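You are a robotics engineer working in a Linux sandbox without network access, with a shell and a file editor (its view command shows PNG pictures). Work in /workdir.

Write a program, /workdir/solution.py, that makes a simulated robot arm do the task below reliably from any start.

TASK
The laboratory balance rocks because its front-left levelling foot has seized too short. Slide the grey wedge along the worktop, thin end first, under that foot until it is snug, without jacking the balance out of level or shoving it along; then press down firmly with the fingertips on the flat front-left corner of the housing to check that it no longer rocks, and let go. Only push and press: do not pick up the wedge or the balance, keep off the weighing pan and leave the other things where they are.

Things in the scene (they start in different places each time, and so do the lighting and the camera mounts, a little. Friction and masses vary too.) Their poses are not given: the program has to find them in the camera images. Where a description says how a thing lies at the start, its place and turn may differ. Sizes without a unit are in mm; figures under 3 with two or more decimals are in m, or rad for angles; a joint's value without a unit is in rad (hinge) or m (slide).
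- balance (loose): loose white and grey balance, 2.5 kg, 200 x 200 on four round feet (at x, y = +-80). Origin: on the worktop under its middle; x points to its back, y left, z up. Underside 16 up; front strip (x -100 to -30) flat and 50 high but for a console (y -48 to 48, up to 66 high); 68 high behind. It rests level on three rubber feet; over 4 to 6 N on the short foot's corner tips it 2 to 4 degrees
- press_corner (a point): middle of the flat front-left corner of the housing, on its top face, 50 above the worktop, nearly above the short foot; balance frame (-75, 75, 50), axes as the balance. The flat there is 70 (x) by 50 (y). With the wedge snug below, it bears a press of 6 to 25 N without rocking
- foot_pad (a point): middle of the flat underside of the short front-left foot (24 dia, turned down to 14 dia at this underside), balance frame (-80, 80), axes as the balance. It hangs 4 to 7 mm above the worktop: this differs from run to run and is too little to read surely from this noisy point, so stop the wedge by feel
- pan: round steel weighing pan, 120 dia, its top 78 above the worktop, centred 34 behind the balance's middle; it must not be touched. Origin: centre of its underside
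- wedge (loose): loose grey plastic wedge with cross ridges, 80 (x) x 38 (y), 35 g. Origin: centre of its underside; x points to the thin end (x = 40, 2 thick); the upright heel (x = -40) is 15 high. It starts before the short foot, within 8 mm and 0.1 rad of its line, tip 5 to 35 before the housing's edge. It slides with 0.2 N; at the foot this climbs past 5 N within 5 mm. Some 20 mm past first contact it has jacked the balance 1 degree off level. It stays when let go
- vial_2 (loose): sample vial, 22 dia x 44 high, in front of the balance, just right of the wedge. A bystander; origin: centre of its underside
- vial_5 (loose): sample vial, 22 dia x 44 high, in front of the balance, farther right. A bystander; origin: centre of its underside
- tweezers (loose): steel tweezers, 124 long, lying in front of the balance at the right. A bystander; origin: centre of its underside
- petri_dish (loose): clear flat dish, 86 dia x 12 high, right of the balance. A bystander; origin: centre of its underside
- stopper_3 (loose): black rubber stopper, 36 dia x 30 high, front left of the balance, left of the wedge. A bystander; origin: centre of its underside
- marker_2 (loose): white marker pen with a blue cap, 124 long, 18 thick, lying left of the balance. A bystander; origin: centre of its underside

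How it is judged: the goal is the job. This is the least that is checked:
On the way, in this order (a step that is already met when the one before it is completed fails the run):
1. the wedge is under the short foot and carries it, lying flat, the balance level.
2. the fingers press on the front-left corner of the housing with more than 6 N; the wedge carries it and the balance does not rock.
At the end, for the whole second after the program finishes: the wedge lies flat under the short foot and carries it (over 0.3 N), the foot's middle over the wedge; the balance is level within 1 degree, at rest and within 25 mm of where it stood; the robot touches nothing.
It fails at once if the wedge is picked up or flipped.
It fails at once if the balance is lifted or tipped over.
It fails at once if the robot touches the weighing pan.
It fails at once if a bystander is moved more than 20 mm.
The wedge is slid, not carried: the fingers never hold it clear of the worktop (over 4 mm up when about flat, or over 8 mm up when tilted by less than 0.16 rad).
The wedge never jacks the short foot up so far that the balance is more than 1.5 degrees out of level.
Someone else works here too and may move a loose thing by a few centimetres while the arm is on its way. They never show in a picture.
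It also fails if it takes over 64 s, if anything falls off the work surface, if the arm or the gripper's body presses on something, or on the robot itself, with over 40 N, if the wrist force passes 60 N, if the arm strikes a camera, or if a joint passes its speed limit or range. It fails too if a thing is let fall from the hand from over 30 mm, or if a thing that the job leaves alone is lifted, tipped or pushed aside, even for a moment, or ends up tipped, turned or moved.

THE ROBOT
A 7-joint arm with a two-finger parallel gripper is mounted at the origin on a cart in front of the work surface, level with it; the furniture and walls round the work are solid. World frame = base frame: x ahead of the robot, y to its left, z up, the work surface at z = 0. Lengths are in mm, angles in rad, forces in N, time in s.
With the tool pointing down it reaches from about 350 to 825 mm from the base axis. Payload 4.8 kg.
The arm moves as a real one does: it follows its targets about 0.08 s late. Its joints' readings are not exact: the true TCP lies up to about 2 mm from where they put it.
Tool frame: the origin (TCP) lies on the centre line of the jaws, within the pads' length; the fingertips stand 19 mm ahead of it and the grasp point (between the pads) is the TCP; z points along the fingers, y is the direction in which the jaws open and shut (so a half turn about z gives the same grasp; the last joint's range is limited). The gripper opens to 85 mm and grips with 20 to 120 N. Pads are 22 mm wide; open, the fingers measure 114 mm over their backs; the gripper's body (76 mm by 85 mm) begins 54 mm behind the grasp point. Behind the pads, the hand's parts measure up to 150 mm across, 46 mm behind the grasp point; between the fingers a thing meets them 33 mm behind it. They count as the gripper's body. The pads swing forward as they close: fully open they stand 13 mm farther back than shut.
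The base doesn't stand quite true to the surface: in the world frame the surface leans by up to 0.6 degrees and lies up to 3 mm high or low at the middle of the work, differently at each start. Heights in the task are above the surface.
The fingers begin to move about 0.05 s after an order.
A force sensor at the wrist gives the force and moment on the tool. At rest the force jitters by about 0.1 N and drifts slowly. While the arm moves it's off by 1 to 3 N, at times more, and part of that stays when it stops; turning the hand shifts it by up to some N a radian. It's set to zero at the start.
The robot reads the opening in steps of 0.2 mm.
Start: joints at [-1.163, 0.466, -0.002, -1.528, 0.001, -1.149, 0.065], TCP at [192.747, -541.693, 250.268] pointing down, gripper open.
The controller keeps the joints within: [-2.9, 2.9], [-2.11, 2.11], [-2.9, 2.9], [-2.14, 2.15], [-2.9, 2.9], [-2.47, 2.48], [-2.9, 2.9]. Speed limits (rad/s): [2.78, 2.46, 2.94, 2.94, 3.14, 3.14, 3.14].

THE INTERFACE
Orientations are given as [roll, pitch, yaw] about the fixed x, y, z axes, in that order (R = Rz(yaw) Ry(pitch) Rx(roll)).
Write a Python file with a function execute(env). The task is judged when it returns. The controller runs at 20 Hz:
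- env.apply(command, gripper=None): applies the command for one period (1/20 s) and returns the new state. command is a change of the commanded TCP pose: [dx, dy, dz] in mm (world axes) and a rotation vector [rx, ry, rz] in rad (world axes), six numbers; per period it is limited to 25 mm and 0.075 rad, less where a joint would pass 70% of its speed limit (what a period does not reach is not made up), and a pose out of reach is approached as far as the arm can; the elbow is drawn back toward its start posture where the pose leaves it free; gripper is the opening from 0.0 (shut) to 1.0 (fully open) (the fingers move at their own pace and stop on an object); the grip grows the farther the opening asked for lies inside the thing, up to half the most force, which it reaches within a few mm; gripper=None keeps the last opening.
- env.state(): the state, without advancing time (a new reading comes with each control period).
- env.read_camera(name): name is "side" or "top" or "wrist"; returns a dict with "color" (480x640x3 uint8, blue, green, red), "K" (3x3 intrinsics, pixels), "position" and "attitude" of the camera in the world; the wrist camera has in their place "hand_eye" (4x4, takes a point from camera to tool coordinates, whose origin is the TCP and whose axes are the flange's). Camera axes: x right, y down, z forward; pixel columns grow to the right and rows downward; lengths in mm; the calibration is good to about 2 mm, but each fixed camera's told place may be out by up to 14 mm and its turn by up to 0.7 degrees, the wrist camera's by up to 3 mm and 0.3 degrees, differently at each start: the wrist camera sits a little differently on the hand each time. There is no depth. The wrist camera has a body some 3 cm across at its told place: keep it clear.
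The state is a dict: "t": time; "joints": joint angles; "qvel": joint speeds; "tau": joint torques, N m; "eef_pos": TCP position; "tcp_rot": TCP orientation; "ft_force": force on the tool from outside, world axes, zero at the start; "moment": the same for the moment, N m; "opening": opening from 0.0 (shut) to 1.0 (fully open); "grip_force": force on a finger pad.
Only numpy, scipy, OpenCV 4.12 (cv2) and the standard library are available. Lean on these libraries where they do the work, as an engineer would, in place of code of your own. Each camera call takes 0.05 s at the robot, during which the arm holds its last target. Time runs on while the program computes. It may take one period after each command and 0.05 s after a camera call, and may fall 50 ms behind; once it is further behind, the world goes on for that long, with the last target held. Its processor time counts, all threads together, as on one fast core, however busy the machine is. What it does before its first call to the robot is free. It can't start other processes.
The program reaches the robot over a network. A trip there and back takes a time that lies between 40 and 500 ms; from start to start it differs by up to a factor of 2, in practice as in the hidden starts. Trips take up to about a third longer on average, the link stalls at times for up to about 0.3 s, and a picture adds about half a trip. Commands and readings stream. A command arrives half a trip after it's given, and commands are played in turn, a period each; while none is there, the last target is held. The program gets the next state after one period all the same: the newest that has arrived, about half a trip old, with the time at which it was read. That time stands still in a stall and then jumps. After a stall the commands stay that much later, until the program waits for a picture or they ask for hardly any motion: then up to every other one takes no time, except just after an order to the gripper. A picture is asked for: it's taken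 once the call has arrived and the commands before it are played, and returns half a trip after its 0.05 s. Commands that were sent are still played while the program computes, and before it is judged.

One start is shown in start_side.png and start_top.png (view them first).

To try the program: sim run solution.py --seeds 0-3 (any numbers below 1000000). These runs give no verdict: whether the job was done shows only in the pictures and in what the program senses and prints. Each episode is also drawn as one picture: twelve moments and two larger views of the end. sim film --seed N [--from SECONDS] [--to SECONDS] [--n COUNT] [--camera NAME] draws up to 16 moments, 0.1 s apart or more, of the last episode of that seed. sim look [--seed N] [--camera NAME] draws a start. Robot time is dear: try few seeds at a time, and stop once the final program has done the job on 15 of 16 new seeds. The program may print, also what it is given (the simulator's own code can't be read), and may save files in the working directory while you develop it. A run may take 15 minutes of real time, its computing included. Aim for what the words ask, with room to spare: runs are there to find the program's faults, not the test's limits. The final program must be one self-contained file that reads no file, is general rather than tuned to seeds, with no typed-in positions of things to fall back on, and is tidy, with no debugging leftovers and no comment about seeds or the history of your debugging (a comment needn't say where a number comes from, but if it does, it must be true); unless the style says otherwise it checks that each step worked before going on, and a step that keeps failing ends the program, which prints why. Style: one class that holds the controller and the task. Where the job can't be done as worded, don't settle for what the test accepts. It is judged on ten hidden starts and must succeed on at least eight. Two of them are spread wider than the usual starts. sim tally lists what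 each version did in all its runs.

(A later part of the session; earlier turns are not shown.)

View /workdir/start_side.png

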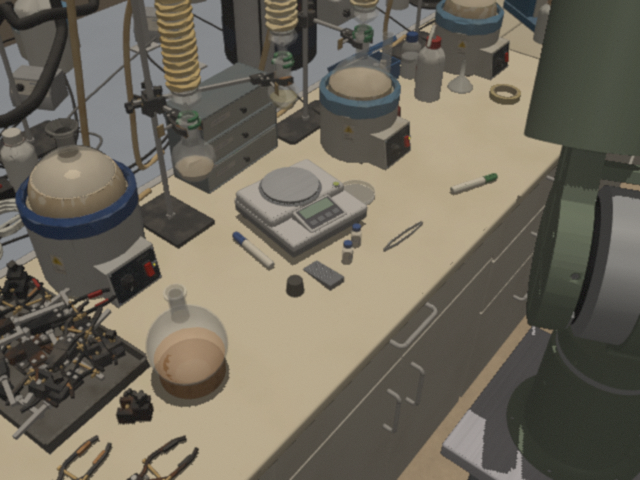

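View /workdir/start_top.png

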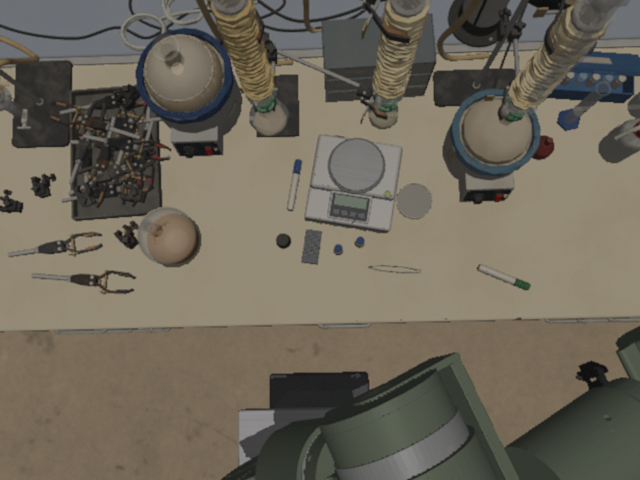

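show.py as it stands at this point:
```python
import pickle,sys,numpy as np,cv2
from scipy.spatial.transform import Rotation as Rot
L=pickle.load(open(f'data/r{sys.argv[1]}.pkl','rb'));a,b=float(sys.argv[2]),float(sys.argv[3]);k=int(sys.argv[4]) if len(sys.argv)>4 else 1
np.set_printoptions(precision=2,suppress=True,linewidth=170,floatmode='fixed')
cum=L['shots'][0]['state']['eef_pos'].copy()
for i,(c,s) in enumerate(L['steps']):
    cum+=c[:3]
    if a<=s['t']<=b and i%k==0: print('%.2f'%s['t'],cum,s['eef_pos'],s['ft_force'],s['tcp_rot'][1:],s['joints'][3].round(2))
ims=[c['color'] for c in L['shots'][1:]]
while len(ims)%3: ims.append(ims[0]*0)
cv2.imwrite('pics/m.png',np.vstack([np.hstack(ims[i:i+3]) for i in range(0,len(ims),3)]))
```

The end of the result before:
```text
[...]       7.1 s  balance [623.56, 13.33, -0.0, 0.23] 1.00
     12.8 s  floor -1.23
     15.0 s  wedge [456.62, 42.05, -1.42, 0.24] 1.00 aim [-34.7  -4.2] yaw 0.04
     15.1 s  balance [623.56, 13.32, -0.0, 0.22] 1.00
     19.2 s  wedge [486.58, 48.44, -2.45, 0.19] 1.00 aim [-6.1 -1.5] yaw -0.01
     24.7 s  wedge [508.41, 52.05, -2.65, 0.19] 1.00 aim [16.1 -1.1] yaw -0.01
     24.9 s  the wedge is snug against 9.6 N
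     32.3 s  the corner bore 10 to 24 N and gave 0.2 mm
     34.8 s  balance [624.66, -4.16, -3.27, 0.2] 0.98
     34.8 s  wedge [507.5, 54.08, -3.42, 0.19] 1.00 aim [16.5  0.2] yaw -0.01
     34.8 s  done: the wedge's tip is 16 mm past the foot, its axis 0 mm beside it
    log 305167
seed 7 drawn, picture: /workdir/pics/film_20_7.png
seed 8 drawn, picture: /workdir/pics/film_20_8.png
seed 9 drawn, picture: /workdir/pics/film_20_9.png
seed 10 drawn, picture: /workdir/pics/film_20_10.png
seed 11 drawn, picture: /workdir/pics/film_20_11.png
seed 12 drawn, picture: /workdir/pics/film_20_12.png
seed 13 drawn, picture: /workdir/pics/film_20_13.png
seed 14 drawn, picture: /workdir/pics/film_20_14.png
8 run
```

```bash
cd /workdir; python3 show.py 316444 13.0 14.6 1; echo; python3 show.py 324942 30.2 32.2 1; echo; python3 show.py 305167 30.8 32.8 1; python3 show.py 304153 25.5 28 2
```

View /workdir/pics/m.png

```text
13.05 [425.47  57.97  32.58] [425.18  57.47  34.23] [ 1.05  0.26 -0.30] [0.00 0.13] -2.06
13.09 [425.47  57.97  32.43] [425.15  57.46  34.10] [ 0.92  0.39 -0.27] [0.00 0.13] -2.06
13.15 [425.47  57.97  32.28] [425.12  57.45  33.91] [0.93 0.48 0.03] [0.00 0.13] -2.06
13.20 [425.47  57.97  32.13] [425.27  57.49  33.81] [ 0.58  0.72 -0.64] [0.00 0.13] -2.06
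13.24 [425.47  57.97  31.98] [425.64  57.58  33.77] [ 1.06  0.08 -0.37] [0.00 0.13] -2.06
13.30 [425.47  57.97  31.83] [426.07  57.67  33.70] [ 1.20  0.63 -0.06] [0.00 0.13] -2.06
13.35 [425.47  57.97  31.68] [426.18  57.70  33.58] [ 0.86  0.25 -0.26] [0.00 0.13] -2.06
13.40 [425.47  57.97  31.53] [426.13  57.70  33.43] [ 0.71  0.06 -0.30] [0.00 0.13] -2.06
13.45 [425.47  57.97  31.38] [426.11  57.70  33.28] [ 0.91  0.06 -0.08] [0.00 0.13] -2.06
13.50 [425.47  57.97  31.23] [426.08  57.69  33.12] [ 0.74  0.19 -0.17] [0.00 0.13] -2.06
13.55 [425.47  57.97  31.08] [426.07  57.68  32.96] [ 0.97  0.21 -0.25] [0.00 0.13] -2.06
13.60 [425.47  57.97  30.93] [426.04  57.67  32.81] [0.76 0.05 0.09] [0.00 0.13] -2.06
13.65 [425.47  57.97  30.78] [426.04  57.67  32.66] [0.65 0.53 1.84] [0.00 0.13] -2.06
13.70 [425.47  57.97  30.63] [426.03  57.65  32.53] [0.52 0.87 5.82] [0.00 0.13] -2.06
13.75 [425.47  57.97  31.01] [426.03  57.64  32.42] [0.26 1.39 9.95] [0.00 0.13] -2.06
13.79 [425.48  57.97  32.09] [426.02  57.63  32.34] [-0.21  1.91 13.34] [0.00 0.13] -2.06
13.85 [425.49  57.97  33.71] [426.03  57.62  32.27] [-0.51  2.28 17.61] [0.00 0.13] -2.06
13.90 [425.50  57.97  35.63] [426.03  57.62  32.21] [-0.74  2.74 20.54] [0.00 0.13] -2.06
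13.94 [425.31  57.95  35.70] [426.03  57.61  32.16] [-1.19  2.76 23.45] [0.00 0.13] -2.06
14.00 [424.78  57.88  35.92] [426.04  57.60  32.10] [-1.71  3.20 28.10] [0.00 0.13] -2.06
14.05 [423.98  57.78  36.25] [426.02  57.60  32.05] [-1.55  3.47 30.53] [0.00 0.13] -2.06
14.10 [423.03  57.66  36.63] [426.00  57.57  32.07] [-0.85  4.65 29.07] [0.00 0.13] -2.06
14.15 [422.09  57.54  37.01] [426.05  57.55  32.14] [-2.83  5.05 24.63] [0.00 0.13] -2.06
14.19 [421.29  57.44  37.33] [426.30  57.51  32.26] [-2.79  1.23 16.90] [0.00 0.13] -2.06
14.25 [420.75  57.37  37.55] [426.13  57.35  32.68] [1.02 0.68 1.11] [0.00 0.13] -2.06
14.30 [420.57  57.35  37.63] [425.88  57.24  33.06] [1.03 0.44 0.35] [0.00 0.13] -2.06
14.35 [420.46  57.34  38.39] [425.42  57.17  33.44] [0.53 0.53 0.00] [0.00 0.13] -2.06
14.39 [420.15  57.30  40.65] [425.23  57.21  33.94] [ 1.09  0.11 -0.36] [0.00 0.13] -2.06
14.44 [419.65  57.23  44.31] [425.35  57.30  34.84] [ 1.05  0.25 -0.49] [0.00 0.13] -2.06
14.49 [418.99  57.15  49.21] [425.77  57.43  36.04] [ 0.86  0.28 -0.19] [0.00 0.13] -2.06
14.55 [418.18  57.04  55.13] [426.34  57.85  37.59] [ 0.18  0.72 -0.01] [-0.00  0.13] -2.06
14.60 [417.26  56.93  61.81] [426.62  58.15  38.79] [1.10 0.73 0.04] [-0.00  0.13] -2.06

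30.21 [524.15 -91.54  68.13] [524.27 -91.95  69.07] [-0.40 -0.11 -0.04] [-0.00  0.15] -1.79
30.26 [524.15 -91.54  68.03] [524.30 -91.95  69.03] [-0.23  0.39 -0.15] [-0.00  0.15] -1.79
30.31 [524.15 -91.54  67.93] [524.33 -91.95  68.98] [-0.38  0.12  0.01] [-0.00  0.15] -1.79
30.36 [524.15 -91.54  67.83] [524.35 -91.95  68.94] [-0.27  0.31 -0.24] [-0.00  0.15] -1.79
30.40 [524.15 -91.54  67.74] [524.38 -91.96  68.91] [-0.29 -0.05 -0.36] [-0.00  0.15] -1.79
30.46 [524.15 -91.54  67.64] [524.41 -91.96  68.85] [-0.31  0.08  0.18] [-0.00  0.15] -1.79
30.51 [524.15 -91.54  67.54] [524.42 -91.95  68.75] [-0.37  0.37 -0.05] [-0.00  0.15] -1.79
30.56 [524.15 -91.54  67.44] [524.37 -91.96  68.57] [-0.32 -0.12 -0.24] [-0.00  0.15] -1.79
30.61 [524.15 -91.54  67.34] [524.34 -91.96  68.35] [-0.04  0.19  3.80] [-0.00  0.15] -1.79
30.66 [524.15 -91.54  67.24] [524.31 -91.98  68.20] [-0.52  1.40 10.20] [-0.00  0.15] -1.79
30.71 [524.15 -91.54  67.24] [524.31 -91.98  68.13] [-1.28  2.05 15.05] [-0.00  0.15] -1.79
30.76 [524.15 -91.54  67.34] [524.31 -91.98  68.12] [-1.99  2.01 15.66] [-0.00  0.15] -1.79
30.81 [524.15 -91.54  67.46] [524.32 -91.98  68.11] [-3.16  2.52 16.38] [-0.00  0.15] -1.79
30.86 [524.15 -91.54  67.62] [524.33 -91.98  68.10] [-3.50  2.55 17.05] [-0.00  0.15] -1.79
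30.91 [524.15 -91.54  67.80] [524.33 -91.99  68.09] [-4.21  2.91 17.99] [-0.00  0.15] -1.79
30.96 [524.15 -91.54  68.02] [524.34 -91.99  68.08] [-4.88  3.11 18.86] [-0.00  0.15] -1.79
31.01 [524.15 -91.54  68.27] [524.35 -92.00  68.08] [-5.42  3.11 19.21] [-0.00  0.15] -1.79
31.06 [524.15 -91.54  68.52] [524.36 -91.99  68.07] [-6.01  3.62 19.69] [-0.00  0.15] -1.79
31.11 [524.15 -91.54  68.77] [524.36 -92.00  68.06] [-6.45  3.68 20.38] [-0.00  0.15] -1.79
31.16 [524.15 -91.54  69.02] [524.37 -92.00  68.06] [-7.29  3.97 20.91] [-0.00  0.15] -1.79
31.21 [524.15 -91.54  69.27] [524.37 -92.00  68.05] [-7.44  4.18 21.35] [-0.00  0.15] -1.79
31.25 [524.15 -91.54  69.52] [524.38 -92.00  68.05] [-8.14  4.30 21.79] [-0.00  0.15] -1.79
31.31 [524.15 -91.54  69.77] [524.38 -92.01  68.04] [-8.76  4.67 22.19] [-0.00  0.15] -1.79
31.36 [524.15 -91.54  70.02] [524.39 -92.01  68.04] [-9.09  5.08 22.95] [-0.00  0.15] -1.79
31.41 [524.15 -91.54  70.27] [524.39 -92.01  68.04] [-9.72  5.18 23.48] [-0.00  0.15] -1.79
31.46 [524.15 -91.54  70.52] [524.40 -92.02  68.03] [-10.02   5.31  23.99] [-0.00  0.15] -1.79
31.51 [524.15 -91.54  70.77] [524.41 -92.02  68.02] [-10.78   5.41  24.38] [-0.00  0.15] -1.79
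31.55 [524.15 -91.54  71.02] [524.41 -92.02  68.02] [-11.09   5.69  24.80] [-0.00  0.15] -1.79
31.61 [524.15 -91.54  71.27] [524.42 -92.02  68.01] [-11.34   5.84  25.20] [-0.00  0.15] -1.79
31.66 [524.15 -91.54  71.52] [524.37 -92.02  68.03] [-7.37  5.26 23.27] [-0.00  0.15] -1.79
31.71 [524.15 -91.54  72.03] [524.38 -92.01  68.02] [-8.23  5.11 23.94] [-0.00  0.15] -1.79
31.75 [524.15 -91.54  73.52] [524.35 -92.01  68.04] [-5.43  4.78 21.55] [0.00 0.15] -1.79
31.81 [524.16 -91.54  75.91] [524.34 -92.00  68.19] [-1.82  2.71  8.93] [0.00 0.15] -1.79
31.86 [524.16 -91.54  79.02] [524.11 -91.99  68.56] [-0.64  0.09 -0.76] [0.00 0.15] -1.79
31.91 [524.16 -91.54  82.63] [522.94 -91.90  69.48] [ 0.10 -0.18 -0.34] [0.00 0.15] -1.79
31.96 [524.17 -91.54  86.52] [521.33 -91.66  71.35] [ 0.10 -0.14 -0.68] [0.01 0.15] -1.79
32.01 [524.17 -91.54  90.40] [520.04 -91.45  74.36] [ 0.11 -0.80 -0.44] [0.01 0.15] -1.79
32.06 [524.17 -91.54  94.02] [519.08 -91.26  78.41] [ 0.57  0.50 -0.34] [0.01 0.15] -1.79
32.10 [524.18 -91.54  97.12] [518.52 -91.12  82.35] [-0.16  1.11 -1.54] [0.01 0.15] -1.79
32.16 [524.18 -91.54  99.51] [519.10 -91.05  88.64] [-1.44  0.64 -0.98] [0.01 0.15] -1.79

30.83 [537.37  53.95  68.46] [537.49  53.55  69.47] [ 0.03  0.34 -0.01] [-0.00  0.19] -1.77
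30.88 [537.37  53.95  68.36] [537.52  53.55  69.43] [0.03 0.14 0.00] [-0.00  0.19] -1.77
30.93 [537.37  53.95  68.26] [537.54  53.55  69.38] [0.28 0.17 0.36] [-0.00  0.19] -1.77
30.98 [537.37  53.95  68.17] [537.57  53.56  69.33] [0.26 0.24 0.46] [-0.00  0.19] -1.77
31.03 [537.37  53.95  68.07] [537.59  53.57  69.29] [0.27 0.02 0.29] [-0.00  0.19] -1.77
31.08 [537.37  53.95  67.97] [537.62  53.57  69.24] [-0.09 -0.05  0.24] [-0.00  0.19] -1.77
31.13 [537.37  53.95  67.87] [537.62  53.57  69.13] [0.00 0.42 0.60] [-0.00  0.19] -1.77
31.18 [537.37  53.95  67.77] [537.57  53.56  68.93] [-0.06 -0.07  0.26] [-0.00  0.19] -1.77
31.23 [537.37  53.95  67.67] [537.49  53.54  68.68] [0.19 0.16 0.52] [-0.00  0.19] -1.77
31.28 [537.37  53.95  67.57] [537.42  53.54  68.44] [0.08 0.28 0.61] [-0.00  0.19] -1.77
31.33 [537.37  53.95  67.47] [537.42  53.53  68.32] [-0.71  1.40  9.85] [-0.00  0.19] -1.77
31.38 [537.37  53.95  67.44] [537.42  53.53  68.29] [-1.44  1.25 11.65] [-0.00  0.19] -1.77
31.43 [537.37  53.95  67.44] [537.43  53.54  68.28] [-2.04  1.18 12.26] [-0.00  0.20] -1.77
31.48 [537.37  53.95  67.44] [537.44  53.54  68.27] [-3.09  1.23 13.28] [-0.00  0.19] -1.77
31.53 [537.37  53.95  67.45] [537.45  53.54  68.26] [-3.74  1.39 14.19] [-0.00  0.19] -1.77
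31.58 [537.37  53.95  67.50] [537.45  53.54  68.25] [-4.51  1.32 15.05] [-0.00  0.19] -1.77
31.63 [537.37  53.95  67.58] [537.46  53.54  68.24] [-5.26  1.38 15.86] [-0.00  0.19] -1.77
31.68 [537.37  53.95  67.70] [537.47  53.53  68.23] [-6.00  1.42 16.55] [-0.00  0.19] -1.77
31.73 [537.37  53.95  67.84] [537.47  53.54  68.22] [-6.71  1.45 17.50] [-0.00  0.19] -1.77
31.78 [537.37  53.95  68.02] [537.49  53.54  68.21] [-7.24  1.56 18.07] [-0.00  0.19] -1.77
31.83 [537.37  53.95  68.23] [537.49  53.54  68.20] [-7.82  1.79 18.82] [-0.00  0.19] -1.77
31.88 [537.37  53.95  68.46] [537.51  53.54  68.20] [-8.73  1.65 19.32] [-0.00  0.19] -1.77
31.93 [537.37  53.95  68.71] [537.50  53.54  68.19] [-8.81  1.63 19.93] [-0.00  0.19] -1.77
31.98 [537.37  53.95  68.96] [537.52  53.54  68.19] [-9.94  1.91 20.51] [-0.00  0.19] -1.77
32.03 [537.37  53.95  69.21] [537.52  53.55  68.18] [-10.46   1.85  21.31] [-0.00  0.19] -1.77
32.08 [537.37  53.95  69.46] [537.52  53.54  68.17] [-10.98   1.93  21.75] [-0.00  0.19] -1.77
32.13 [537.37  53.95  69.71] [537.54  53.54  68.17] [-11.52   1.81  22.16] [-0.00  0.19] -1.77
32.17 [537.37  53.95  69.96] [537.54  53.55  68.17] [-11.96   1.88  22.82] [-0.00  0.19] -1.77
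32.23 [537.37  53.95  70.21] [537.54  53.53  68.16] [-12.72   2.12  23.40] [-0.00  0.19] -1.77
32.28 [537.37  53.95  70.46] [537.55  53.55  68.15] [-12.93   1.94  23.61] [-0.00  0.19] -1.77
32.33 [537.37  53.95  70.71] [537.56  53.54  68.15] [-13.76   2.24  24.36] [-0.00  0.19] -1.77
32.38 [537.37  53.95  71.22] [537.57  53.54  68.15] [-14.10   2.36  24.71] [-0.00  0.19] -1.77
32.42 [537.37  53.95  72.72] [537.56  53.54  68.14] [-14.48   2.31  25.09] [-0.00  0.19] -1.77
32.48 [537.37  53.95  75.11] [537.53  53.53  68.15] [-11.32   2.81  23.40] [-0.00  0.19] -1.77
32.53 [537.36  53.95  78.21] [537.49  53.53  68.22] [-6.46  2.66 16.08] [-0.00  0.19] -1.77
32.58 [537.36  53.94  81.83] [537.40  53.49  68.62] [-0.07  0.55 -0.25] [-0.00  0.19] -1.77
32.63 [537.35  53.94  85.71] [536.61  53.33  69.72] [-0.13 -0.13 -0.68] [0.00 0.20] -1.77
32.68 [537.34  53.94  89.60] [535.09  53.15  71.83] [-0.20  0.44 -0.64] [0.01 0.20] -1.77
32.73 [537.34  53.94  93.21] [533.94  53.07  75.17] [-0.70  1.37 -1.49] [0.01 0.20] -1.77
32.78 [537.33  53.94  96.32] [533.29  53.07  79.58] [-0.93  0.50 -1.37] [0.01 0.20] -1.77
25.52 [467.71  33.80  19.74] [467.05  33.75  20.41] [-0.38 -0.57  0.37] [ 0.00 -0.38] -1.96
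25.62 [468.18  33.62  19.74] [467.51  33.55  20.41] [-0.02  0.02  0.17] [ 0.00 -0.38] -1.96
25.72 [468.64  33.43  19.74] [468.03  33.23  20.44] [-0.09  0.23  0.81] [ 0.00 -0.38] -1.96
25.81 [469.11  33.24  19.74] [468.42  33.13  20.42] [ 0.08 -0.06  0.71] [ 0.00 -0.38] -1.95
25.92 [469.57  33.06  19.74] [468.89  33.02  20.41] [ 0.15 -0.03  0.75] [ 0.00 -0.38] -1.95
26.02 [470.03  32.87  19.74] [469.40  32.76  20.42] [ 0.04 -0.34  0.04] [ 0.00 -0.38] -1.95
26.12 [470.50  32.69  19.74] [469.88  32.50  20.43] [-0.34 -0.05  0.53] [ 0.00 -0.38] -1.95
26.21 [470.96  32.50  19.74] [470.27  32.40  20.42] [-0.54  0.06  0.79] [ 0.00 -0.38] -1.95
26.32 [471.43  32.31  19.74] [470.70  32.30  20.41] [-1.19 -0.36  1.39] [ 0.00 -0.38] -1.95
26.42 [471.89  32.13  19.74] [471.17  31.98  20.42] [-0.97  0.04  0.01] [ 0.00 -0.38] -1.95
26.52 [472.35  31.94  19.74] [471.53  31.81  20.39] [-1.93  0.55  1.83] [ 0.00 -0.38] -1.95
26.62 [472.82  31.75  19.74] [471.90  31.70  20.38] [-2.64  0.31  2.70] [ 0.00 -0.38] -1.95
26.72 [473.22  31.60  19.74] [472.30  31.60  20.37] [-3.65  0.95  3.17] [ 0.00 -0.38] -1.94
26.82 [473.61  31.44  19.74] [472.81  31.26  20.39] [-4.06  1.56  2.71] [ 0.00 -0.38] -1.94
26.92 [474.01  31.28  19.74] [473.06  31.16  20.35] [-5.36  2.07  5.17] [ 0.00 -0.38] -1.94
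27.02 [474.21  31.20  19.74] [473.34  31.08  20.35] [-5.86  2.29  5.86] [ 0.00 -0.38] -1.94
27.11 [474.21  31.20  19.74] [473.56  31.02  20.34] [-7.11  2.59  6.79] [ 0.00 -0.38] -1.94
27.22 [474.21  31.20  19.74] [473.67  30.92  20.32] [-6.41  3.00  7.04] [ 0.00 -0.38] -1.94
27.32 [474.21  31.20  19.74] [473.73  30.88  20.32] [-6.55  2.29  7.04] [ 0.00 -0.38] -1.94
27.59 [474.03  31.27  19.82] [473.75  30.87  20.30] [-8.14  2.31  8.73] [ 0.00 -0.38] -1.94
27.70 [472.77  31.77  20.36] [473.75  30.87  20.29] [-7.93  2.66  8.76] [ 0.00 -0.38] -1.94
27.80 [470.98  32.48  21.13] [473.75  30.87  20.29] [-7.97  2.68  8.71] [ 0.00 -0.38] -1.94
27.90 [469.71  32.98  21.67] [473.74  30.86  20.29] [-8.12  2.54  8.77] [ 0.00 -0.38] -1.94
28.00 [469.43  33.09  22.51] [473.80  30.86  20.35] [-6.70  2.10  4.48] [ 0.00 -0.38] -1.94
```

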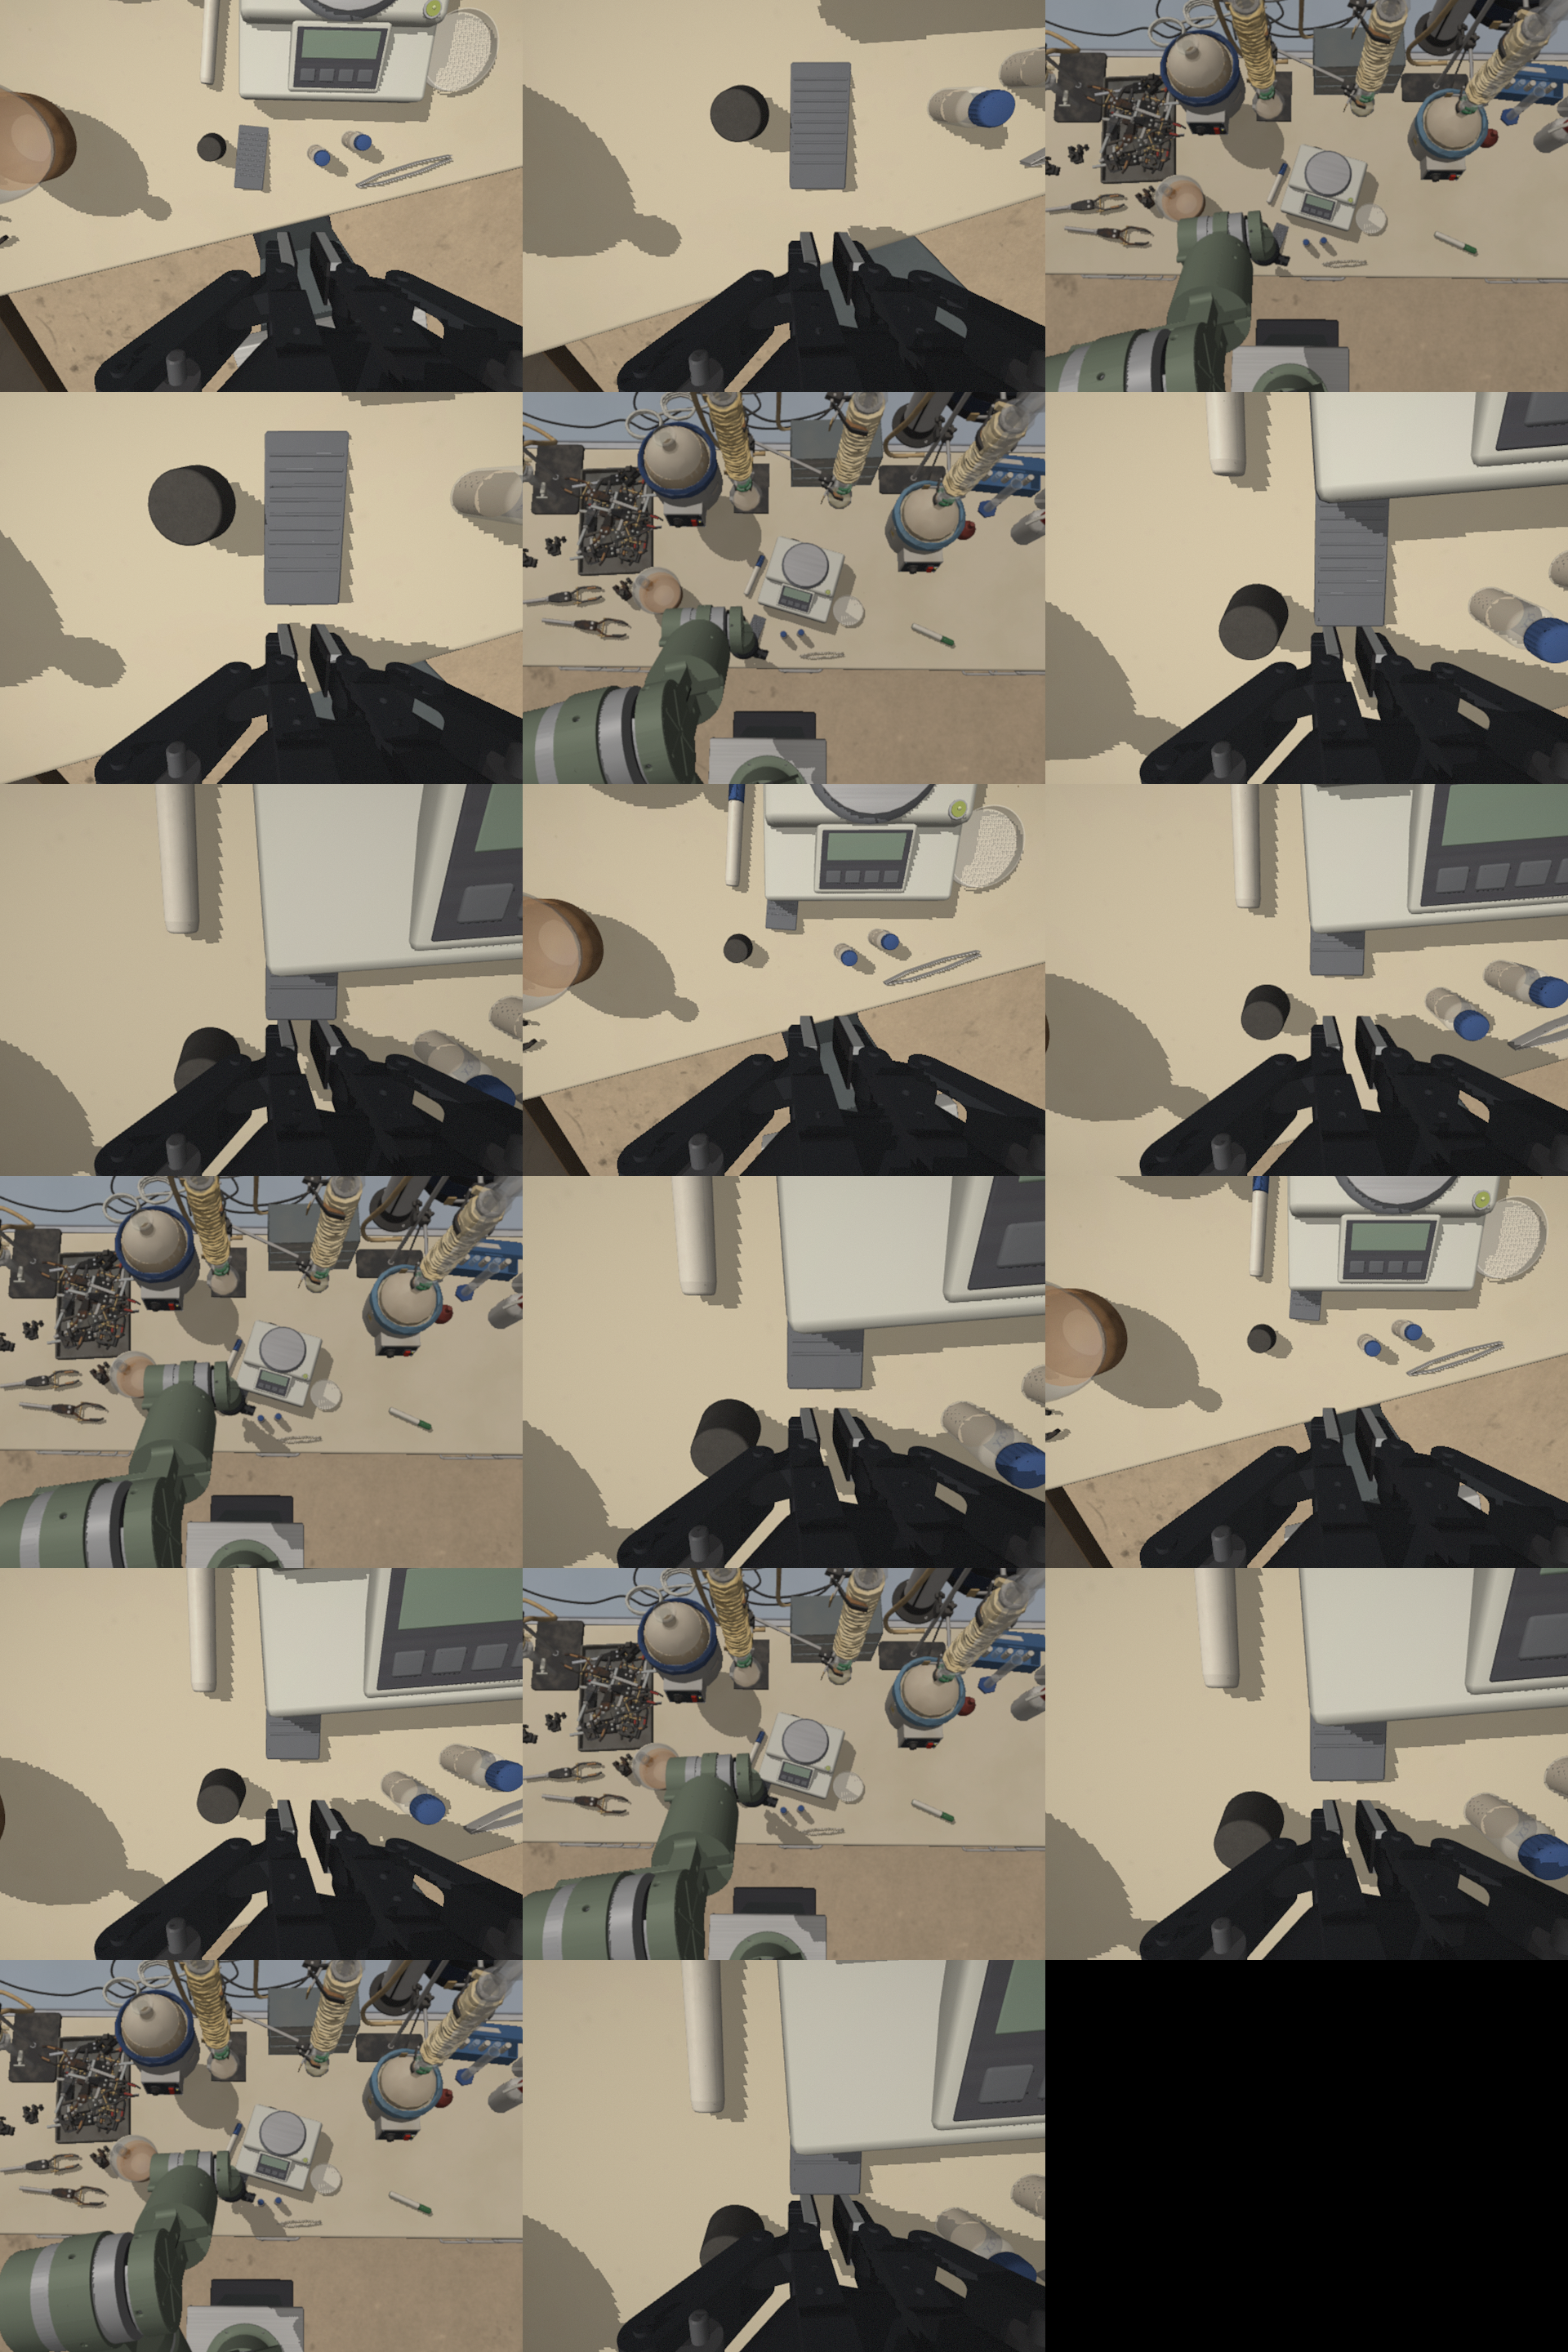

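```bash
cd /workdir; cat > jt.py <<'E'
import pickle,sys,numpy as np
L=pickle.load(open(f'data/r{sys.argv[1]}.pkl','rb'));a,b=float(sys.argv[2]),float(sys.argv[3]);k=int(sys.argv[4])
np.set_printoptions(precision=2,suppress=True,linewidth=190,floatmode='fixed')
cum=L['shots'][0]['state']['eef_pos'].copy();q0=None
for i,(c,s) in enumerate(L['steps']):
    cum+=c[:3]
    if a<=s['t']<=b and i%k==0:
        if q0 is None:q0=s['joints'];t0=s['tau']
        print('%.2f %.2f %.2f'%(s['t'],cum[2],s['eef_pos'][2]),(s['joints']-q0)[[0,1,3,5]]*1000,(s['tau']-t0)[[0,1,3,5]],s['ft_force'])
E
python3 jt.py 305167 27.4 32.8 2; echo; python3 jt.py 344562 34.8 37.9 2
```

```text
27.48 74.22 72.89 [0.00 0.00 0.00 0.00] [0.00 0.00 0.00 0.00] [0.50 0.26 0.54]
27.58 74.22 72.71 [-0.92  0.01 -0.30  0.52] [ -0.66 -17.24  -0.97  -0.01] [ 0.45  0.17 -0.09]
27.68 74.22 72.45 [-1.88 -0.04 -0.95  0.85] [ -0.63 -32.31  -0.54   0.00] [0.04 0.30 0.20]
27.78 74.22 72.79 [-2.87 -1.22 -1.67  1.13] [ -0.49 -31.05  -0.14   0.02] [-0.50  0.30  0.07]
27.88 74.22 73.76 [-3.83 -3.48 -2.22  1.38] [ -0.50 -22.78  -0.31   0.00] [-0.18  0.46 -0.12]
27.98 74.12 74.70 [-4.75 -5.62 -2.66  1.60] [ -0.56 -16.77  -0.50   0.01] [-0.41  0.09  0.12]
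28.08 73.92 75.14 [-5.62 -6.83 -3.12  1.84] [ -0.63 -15.39  -0.58   0.06] [ 0.25 -0.07 -0.06]
28.18 73.72 75.02 [-6.42 -7.02 -3.63  2.31] [ -0.56 -16.55  -0.45   0.02] [-0.23  0.11 -0.34]
28.28 73.52 74.77 [-7.35 -7.03 -4.26  2.92] [ -0.50 -14.95  -0.29   0.02] [0.21 0.17 0.03]
28.38 73.33 74.57 [-8.09 -7.03 -4.72  3.44] [ -0.50 -13.66  -0.35   0.04] [0.01 0.42 0.25]
28.48 73.13 74.35 [-8.95 -7.03 -5.23  4.04] [ -0.49 -12.14  -0.40   0.01] [0.19 0.12 0.06]
28.57 72.93 74.17 [-9.64 -7.03 -5.66  4.54] [ -0.51 -10.77  -0.40   0.03] [ 0.13 -0.13 -0.20]
28.68 72.73 73.95 [-10.42  -7.02  -6.17   5.12] [-0.51 -9.04 -0.38  0.03] [-0.26  0.03 -0.02]
28.77 72.53 73.78 [-11.07  -7.03  -6.57   5.62] [-0.52 -7.48 -0.42  0.01] [ 0.21  0.25 -0.00]
28.88 72.33 73.58 [-11.81  -7.02  -7.04   6.20] [-0.49 -5.42 -0.39  0.01] [ 0.12 -0.15 -0.01]
28.98 72.14 73.41 [-12.46  -7.03  -7.46   6.72] [-0.50 -3.31 -0.41  0.01] [ 0.28  0.08 -0.23]
29.08 71.94 73.24 [-13.09  -7.03  -7.87   7.23] [-0.49 -0.97 -0.41  0.03] [-0.00 -0.13 -0.19]
29.18 71.74 73.08 [-13.71  -7.03  -8.26   7.74] [-0.49  1.67 -0.43  0.03] [ 0.42 -0.07  0.16]
29.28 71.54 72.92 [-14.30  -7.03  -8.64   8.26] [-0.47  4.56 -0.42  0.02] [0.47 0.03 0.12]
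29.38 71.34 72.76 [-14.86  -7.03  -9.02   8.76] [-0.47  7.80 -0.42  0.01] [ 0.02 -0.09 -0.18]
29.48 71.14 72.63 [-15.36  -7.02  -9.35   9.23] [-0.48 11.10 -0.42  0.00] [-0.04 -0.10  0.14]
29.58 70.94 72.48 [-15.93  -7.03  -9.73   9.76] [-0.48 15.38 -0.45  0.02] [ 0.39 -0.19  0.22]
29.68 70.75 72.34 [-16.45  -7.03 -10.07  10.26] [-0.37 19.72 -0.40 -0.00] [0.33 0.28 0.39]
29.78 70.55 72.23 [-16.81  -7.04 -10.33  10.58] [-0.63 24.00 -0.43  0.04] [0.13 0.11 0.28]
29.88 70.35 72.13 [-17.19  -7.03 -10.57  11.04] [-0.71 29.18 -0.59  0.01] [ 0.12 -0.10  0.05]
29.98 70.15 72.00 [-17.65  -7.03 -10.90  11.53] [-0.51 34.70 -0.47  0.03] [0.01 0.07 0.08]
30.08 69.95 71.86 [-18.14  -7.03 -11.22  12.00] [-0.45 40.71 -0.43  0.01] [0.02 0.11 0.16]
30.18 69.75 71.73 [-18.64  -7.03 -11.56  12.62] [-0.62 48.05 -0.64  0.02] [-0.03 -0.11  0.21]
30.28 69.56 71.40 [-19.20  -6.72 -11.95  13.20] [-0.20 47.55 -0.42  0.01] [ 0.13 -0.09 -0.12]
30.38 69.36 70.75 [-19.60  -5.72 -12.24  13.67] [-0.41 42.68 -0.48  0.01] [-0.34  0.19  0.25]
30.48 69.16 70.13 [-19.96  -4.74 -12.51  14.12] [-0.44 39.47 -0.49  0.02] [-0.37 -0.10  0.14]
30.57 68.96 69.78 [-20.27  -4.25 -12.73  14.53] [-0.47 39.51 -0.52  0.01] [0.21 0.16 0.13]
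30.68 68.76 69.62 [-20.65  -4.17 -13.00  15.04] [-0.48 41.15 -0.53  0.00] [ 0.14 -0.11  0.15]
30.78 68.56 69.52 [-21.00  -4.16 -13.25  15.49] [-0.48 42.24 -0.56  0.02] [ 0.49  0.11 -0.01]
30.88 68.36 69.43 [-21.33  -4.17 -13.49  15.96] [-0.46 43.90 -0.56  0.03] [0.03 0.14 0.00]
30.98 68.17 69.33 [-21.65  -4.16 -13.72  16.42] [-0.45 46.25 -0.55  0.04] [0.26 0.24 0.46]
31.08 67.97 69.24 [-21.96  -4.17 -13.97  16.87] [-0.46 49.31 -0.56  0.02] [-0.09 -0.05  0.24]
31.18 67.77 68.93 [-22.26  -3.75 -14.18  17.34] [-0.51 44.69 -0.64  0.02] [-0.06 -0.07  0.26]
31.28 67.57 68.44 [-22.54  -3.00 -14.41  17.79] [-0.46 40.82 -0.60  0.02] [0.08 0.28 0.61]
31.38 67.44 68.29 [-22.77  -2.76 -14.41  17.86] [-1.20 44.09 -1.76  0.66] [-1.44  1.25 11.65]
31.48 67.44 68.27 [-22.97  -2.75 -14.42  17.82] [-1.30 44.81 -2.45  1.18] [-3.09  1.23 13.28]
31.58 67.50 68.25 [-23.18  -2.76 -14.43  17.79] [-1.33 43.63 -2.97  1.33] [-4.51  1.32 15.05]
31.68 67.70 68.23 [-23.41  -2.77 -14.45  17.76] [-1.41 41.76 -3.35  1.27] [-6.00  1.42 16.55]
31.78 68.02 68.21 [-23.58  -2.77 -14.46  17.74] [-1.54 37.99 -3.49  0.89] [-7.24  1.56 18.07]
31.88 68.46 68.20 [-23.74  -2.77 -14.46  17.72] [-1.67 33.11 -3.46  0.22] [-8.73  1.65 19.32]
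31.98 68.96 68.19 [-23.88  -2.78 -14.48  17.69] [-1.80 25.75 -3.20 -0.96] [-9.94  1.91 20.51]
32.08 69.46 68.17 [-24.00  -2.77 -14.49  17.66] [-1.98 18.33 -2.83 -2.25] [-10.98   1.93  21.75]
32.17 69.96 68.17 [-24.09  -2.79 -14.50  17.63] [-2.12 11.68 -2.50 -3.53] [-11.96   1.88  22.82]
32.28 70.46 68.15 [-24.21  -2.78 -14.51  17.62] [-2.25  3.93 -2.03 -5.01] [-12.93   1.94  23.61]
32.38 71.22 68.15 [-24.31  -2.79 -14.52  17.60] [-2.39 -2.61 -1.67 -6.28] [-14.10   2.36  24.71]
32.48 75.11 68.15 [-24.42  -2.79 -14.49  17.34] [ -2.30 -15.80  -0.92  -7.34] [-11.32   2.81  23.40]
32.58 81.83 68.62 [-24.48  -3.67 -14.47  16.09] [ -0.39 -51.95   3.56 -12.35] [-0.07  0.55 -0.25]
32.68 89.60 71.83 [-24.48  -9.58 -14.48   4.57] [  3.72 -85.00  14.53 -11.89] [-0.20  0.44 -0.64]
32.78 96.32 79.58 [-24.47 -23.96 -14.48 -11.95] [  9.04 -60.95  32.17 -11.83] [-0.93  0.50 -1.37]

34.85 71.65 72.71 [0.00 0.00 0.00 0.00] [0.00 0.00 0.00 0.00] [ 0.23  0.39 -0.07]
34.94 71.45 72.69 [-0.19  0.00 -0.01  0.42] [-0.04  1.73 -1.12 -0.01] [0.50 0.15 0.15]
35.04 71.25 72.36 [-0.39  0.00 -1.22  0.85] [-0.04  4.48  4.45  0.03] [ 0.65  0.18 -0.23]
35.14 71.06 72.18 [-0.58  0.00 -1.85  1.29] [-0.02  7.27  4.78  0.04] [ 0.40  0.29 -0.01]
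35.24 70.86 71.89 [-0.78  0.53 -1.86  1.75] [-0.06  2.70  5.08  0.01] [ 0.23  0.18 -0.14]
35.35 70.66 71.42 [-0.97  1.37 -1.87  2.22] [ 0.01 -1.02  5.18 -0.01] [ 0.23 -0.05 -0.06]
35.44 70.46 71.16 [-1.15  1.85 -1.86  2.63] [ 0.01 -1.71  5.05  0.01] [ 0.51 -0.00  0.12]
35.54 70.26 71.05 [-1.32  2.03 -1.86  3.07] [ 0.01 -0.46  4.72 -0.02] [0.41 0.16 0.34]
35.64 70.06 71.02 [-1.48  2.04 -1.85  3.52] [-0.02  1.08  4.16 -0.02] [0.45 0.06 0.25]
35.74 69.87 70.96 [-1.64  2.12 -1.86  3.95] [-0.04  1.77  3.33  0.01] [0.65 0.15 0.30]
35.85 69.67 70.81 [-1.80  2.39 -1.85  4.43] [-0.03  1.40  2.22  0.01] [0.47 0.09 0.10]
35.94 69.47 70.63 [-1.94  2.71 -1.86  4.83] [-0.01  0.77  1.06  0.01] [ 0.53  0.06 -0.03]
36.04 69.27 70.42 [-2.09  3.08 -1.86  5.26] [-0.00  0.33 -0.43 -0.01] [ 0.68 -0.26  0.31]
36.14 69.07 70.20 [-2.22  3.39 -2.02  5.72] [-0.00  0.39  0.39 -0.06] [ 0.96 -0.28  0.32]
36.24 68.87 69.73 [-2.37  3.65 -3.30  6.15] [-0.01  0.59  4.69 -0.06] [1.05 0.27 0.86]
36.34 68.67 69.59 [-2.47  3.80 -3.49  6.62] [-0.34  2.52  4.03 -0.05] [0.94 0.85 4.32]
36.45 68.60 69.52 [-2.58  3.91 -3.48  6.61] [-0.44  4.31  3.96  0.62] [1.04 0.85 7.42]
36.54 68.53 69.48 [-2.66  3.98 -3.48  6.61] [-0.53  4.54  3.65  0.94] [0.79 1.14 9.52]
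36.64 68.46 69.47 [-2.75  3.98 -3.47  6.60] [-0.60  5.26  3.35  1.20] [0.06 0.86 9.96]
36.74 68.43 69.46 [-2.84  3.98 -3.48  6.59] [-0.62  5.89  3.07  1.41] [-0.68  1.02 10.56]
36.84 68.43 69.46 [-2.93  3.97 -3.48  6.58] [-0.63  6.10  2.84  1.59] [-1.01  1.16 11.01]
36.94 68.43 69.45 [-3.00  3.98 -3.49  6.58] [-0.66  5.66  2.68  1.63] [-1.34  1.05 11.46]
37.05 68.43 69.44 [-3.09  3.97 -3.48  6.57] [-0.71  5.35  2.51  1.67] [-1.96  0.69 12.06]
37.14 68.43 69.43 [-3.14  3.98 -3.50  6.56] [-0.74  5.12  2.36  1.70] [-2.11  0.57 12.60]
37.24 68.43 69.43 [-3.22  3.97 -3.50  6.55] [-0.75  4.89  2.21  1.71] [-2.60  0.91 12.99]
37.34 68.44 69.42 [-3.28  3.97 -3.50  6.54] [-0.80  4.65  2.08  1.72] [-2.99  0.72 13.40]
37.44 68.46 69.42 [-3.34  3.97 -3.51  6.53] [-0.84  4.31  1.92  1.73] [-3.44  0.76 13.98]
37.54 69.00 69.41 [-3.41  3.98 -3.51  6.53] [-0.87  3.83  1.83  1.71] [-3.90  0.95 14.19]
37.65 72.88 69.40 [-3.45  3.98 -3.51  6.52] [-0.61 -6.22  2.65  0.64] [-4.33  0.89 14.66]
37.74 79.61 69.41 [-3.44  3.96 -3.52  6.51] [  2.23 -59.77   8.46  -6.80] [-4.92  2.00 14.34]
37.84 87.37 70.32 [-3.46  2.28 -3.53  1.41] [   7.56 -116.10   21.59  -13.17] [ 1.04  0.01 -0.50]
```

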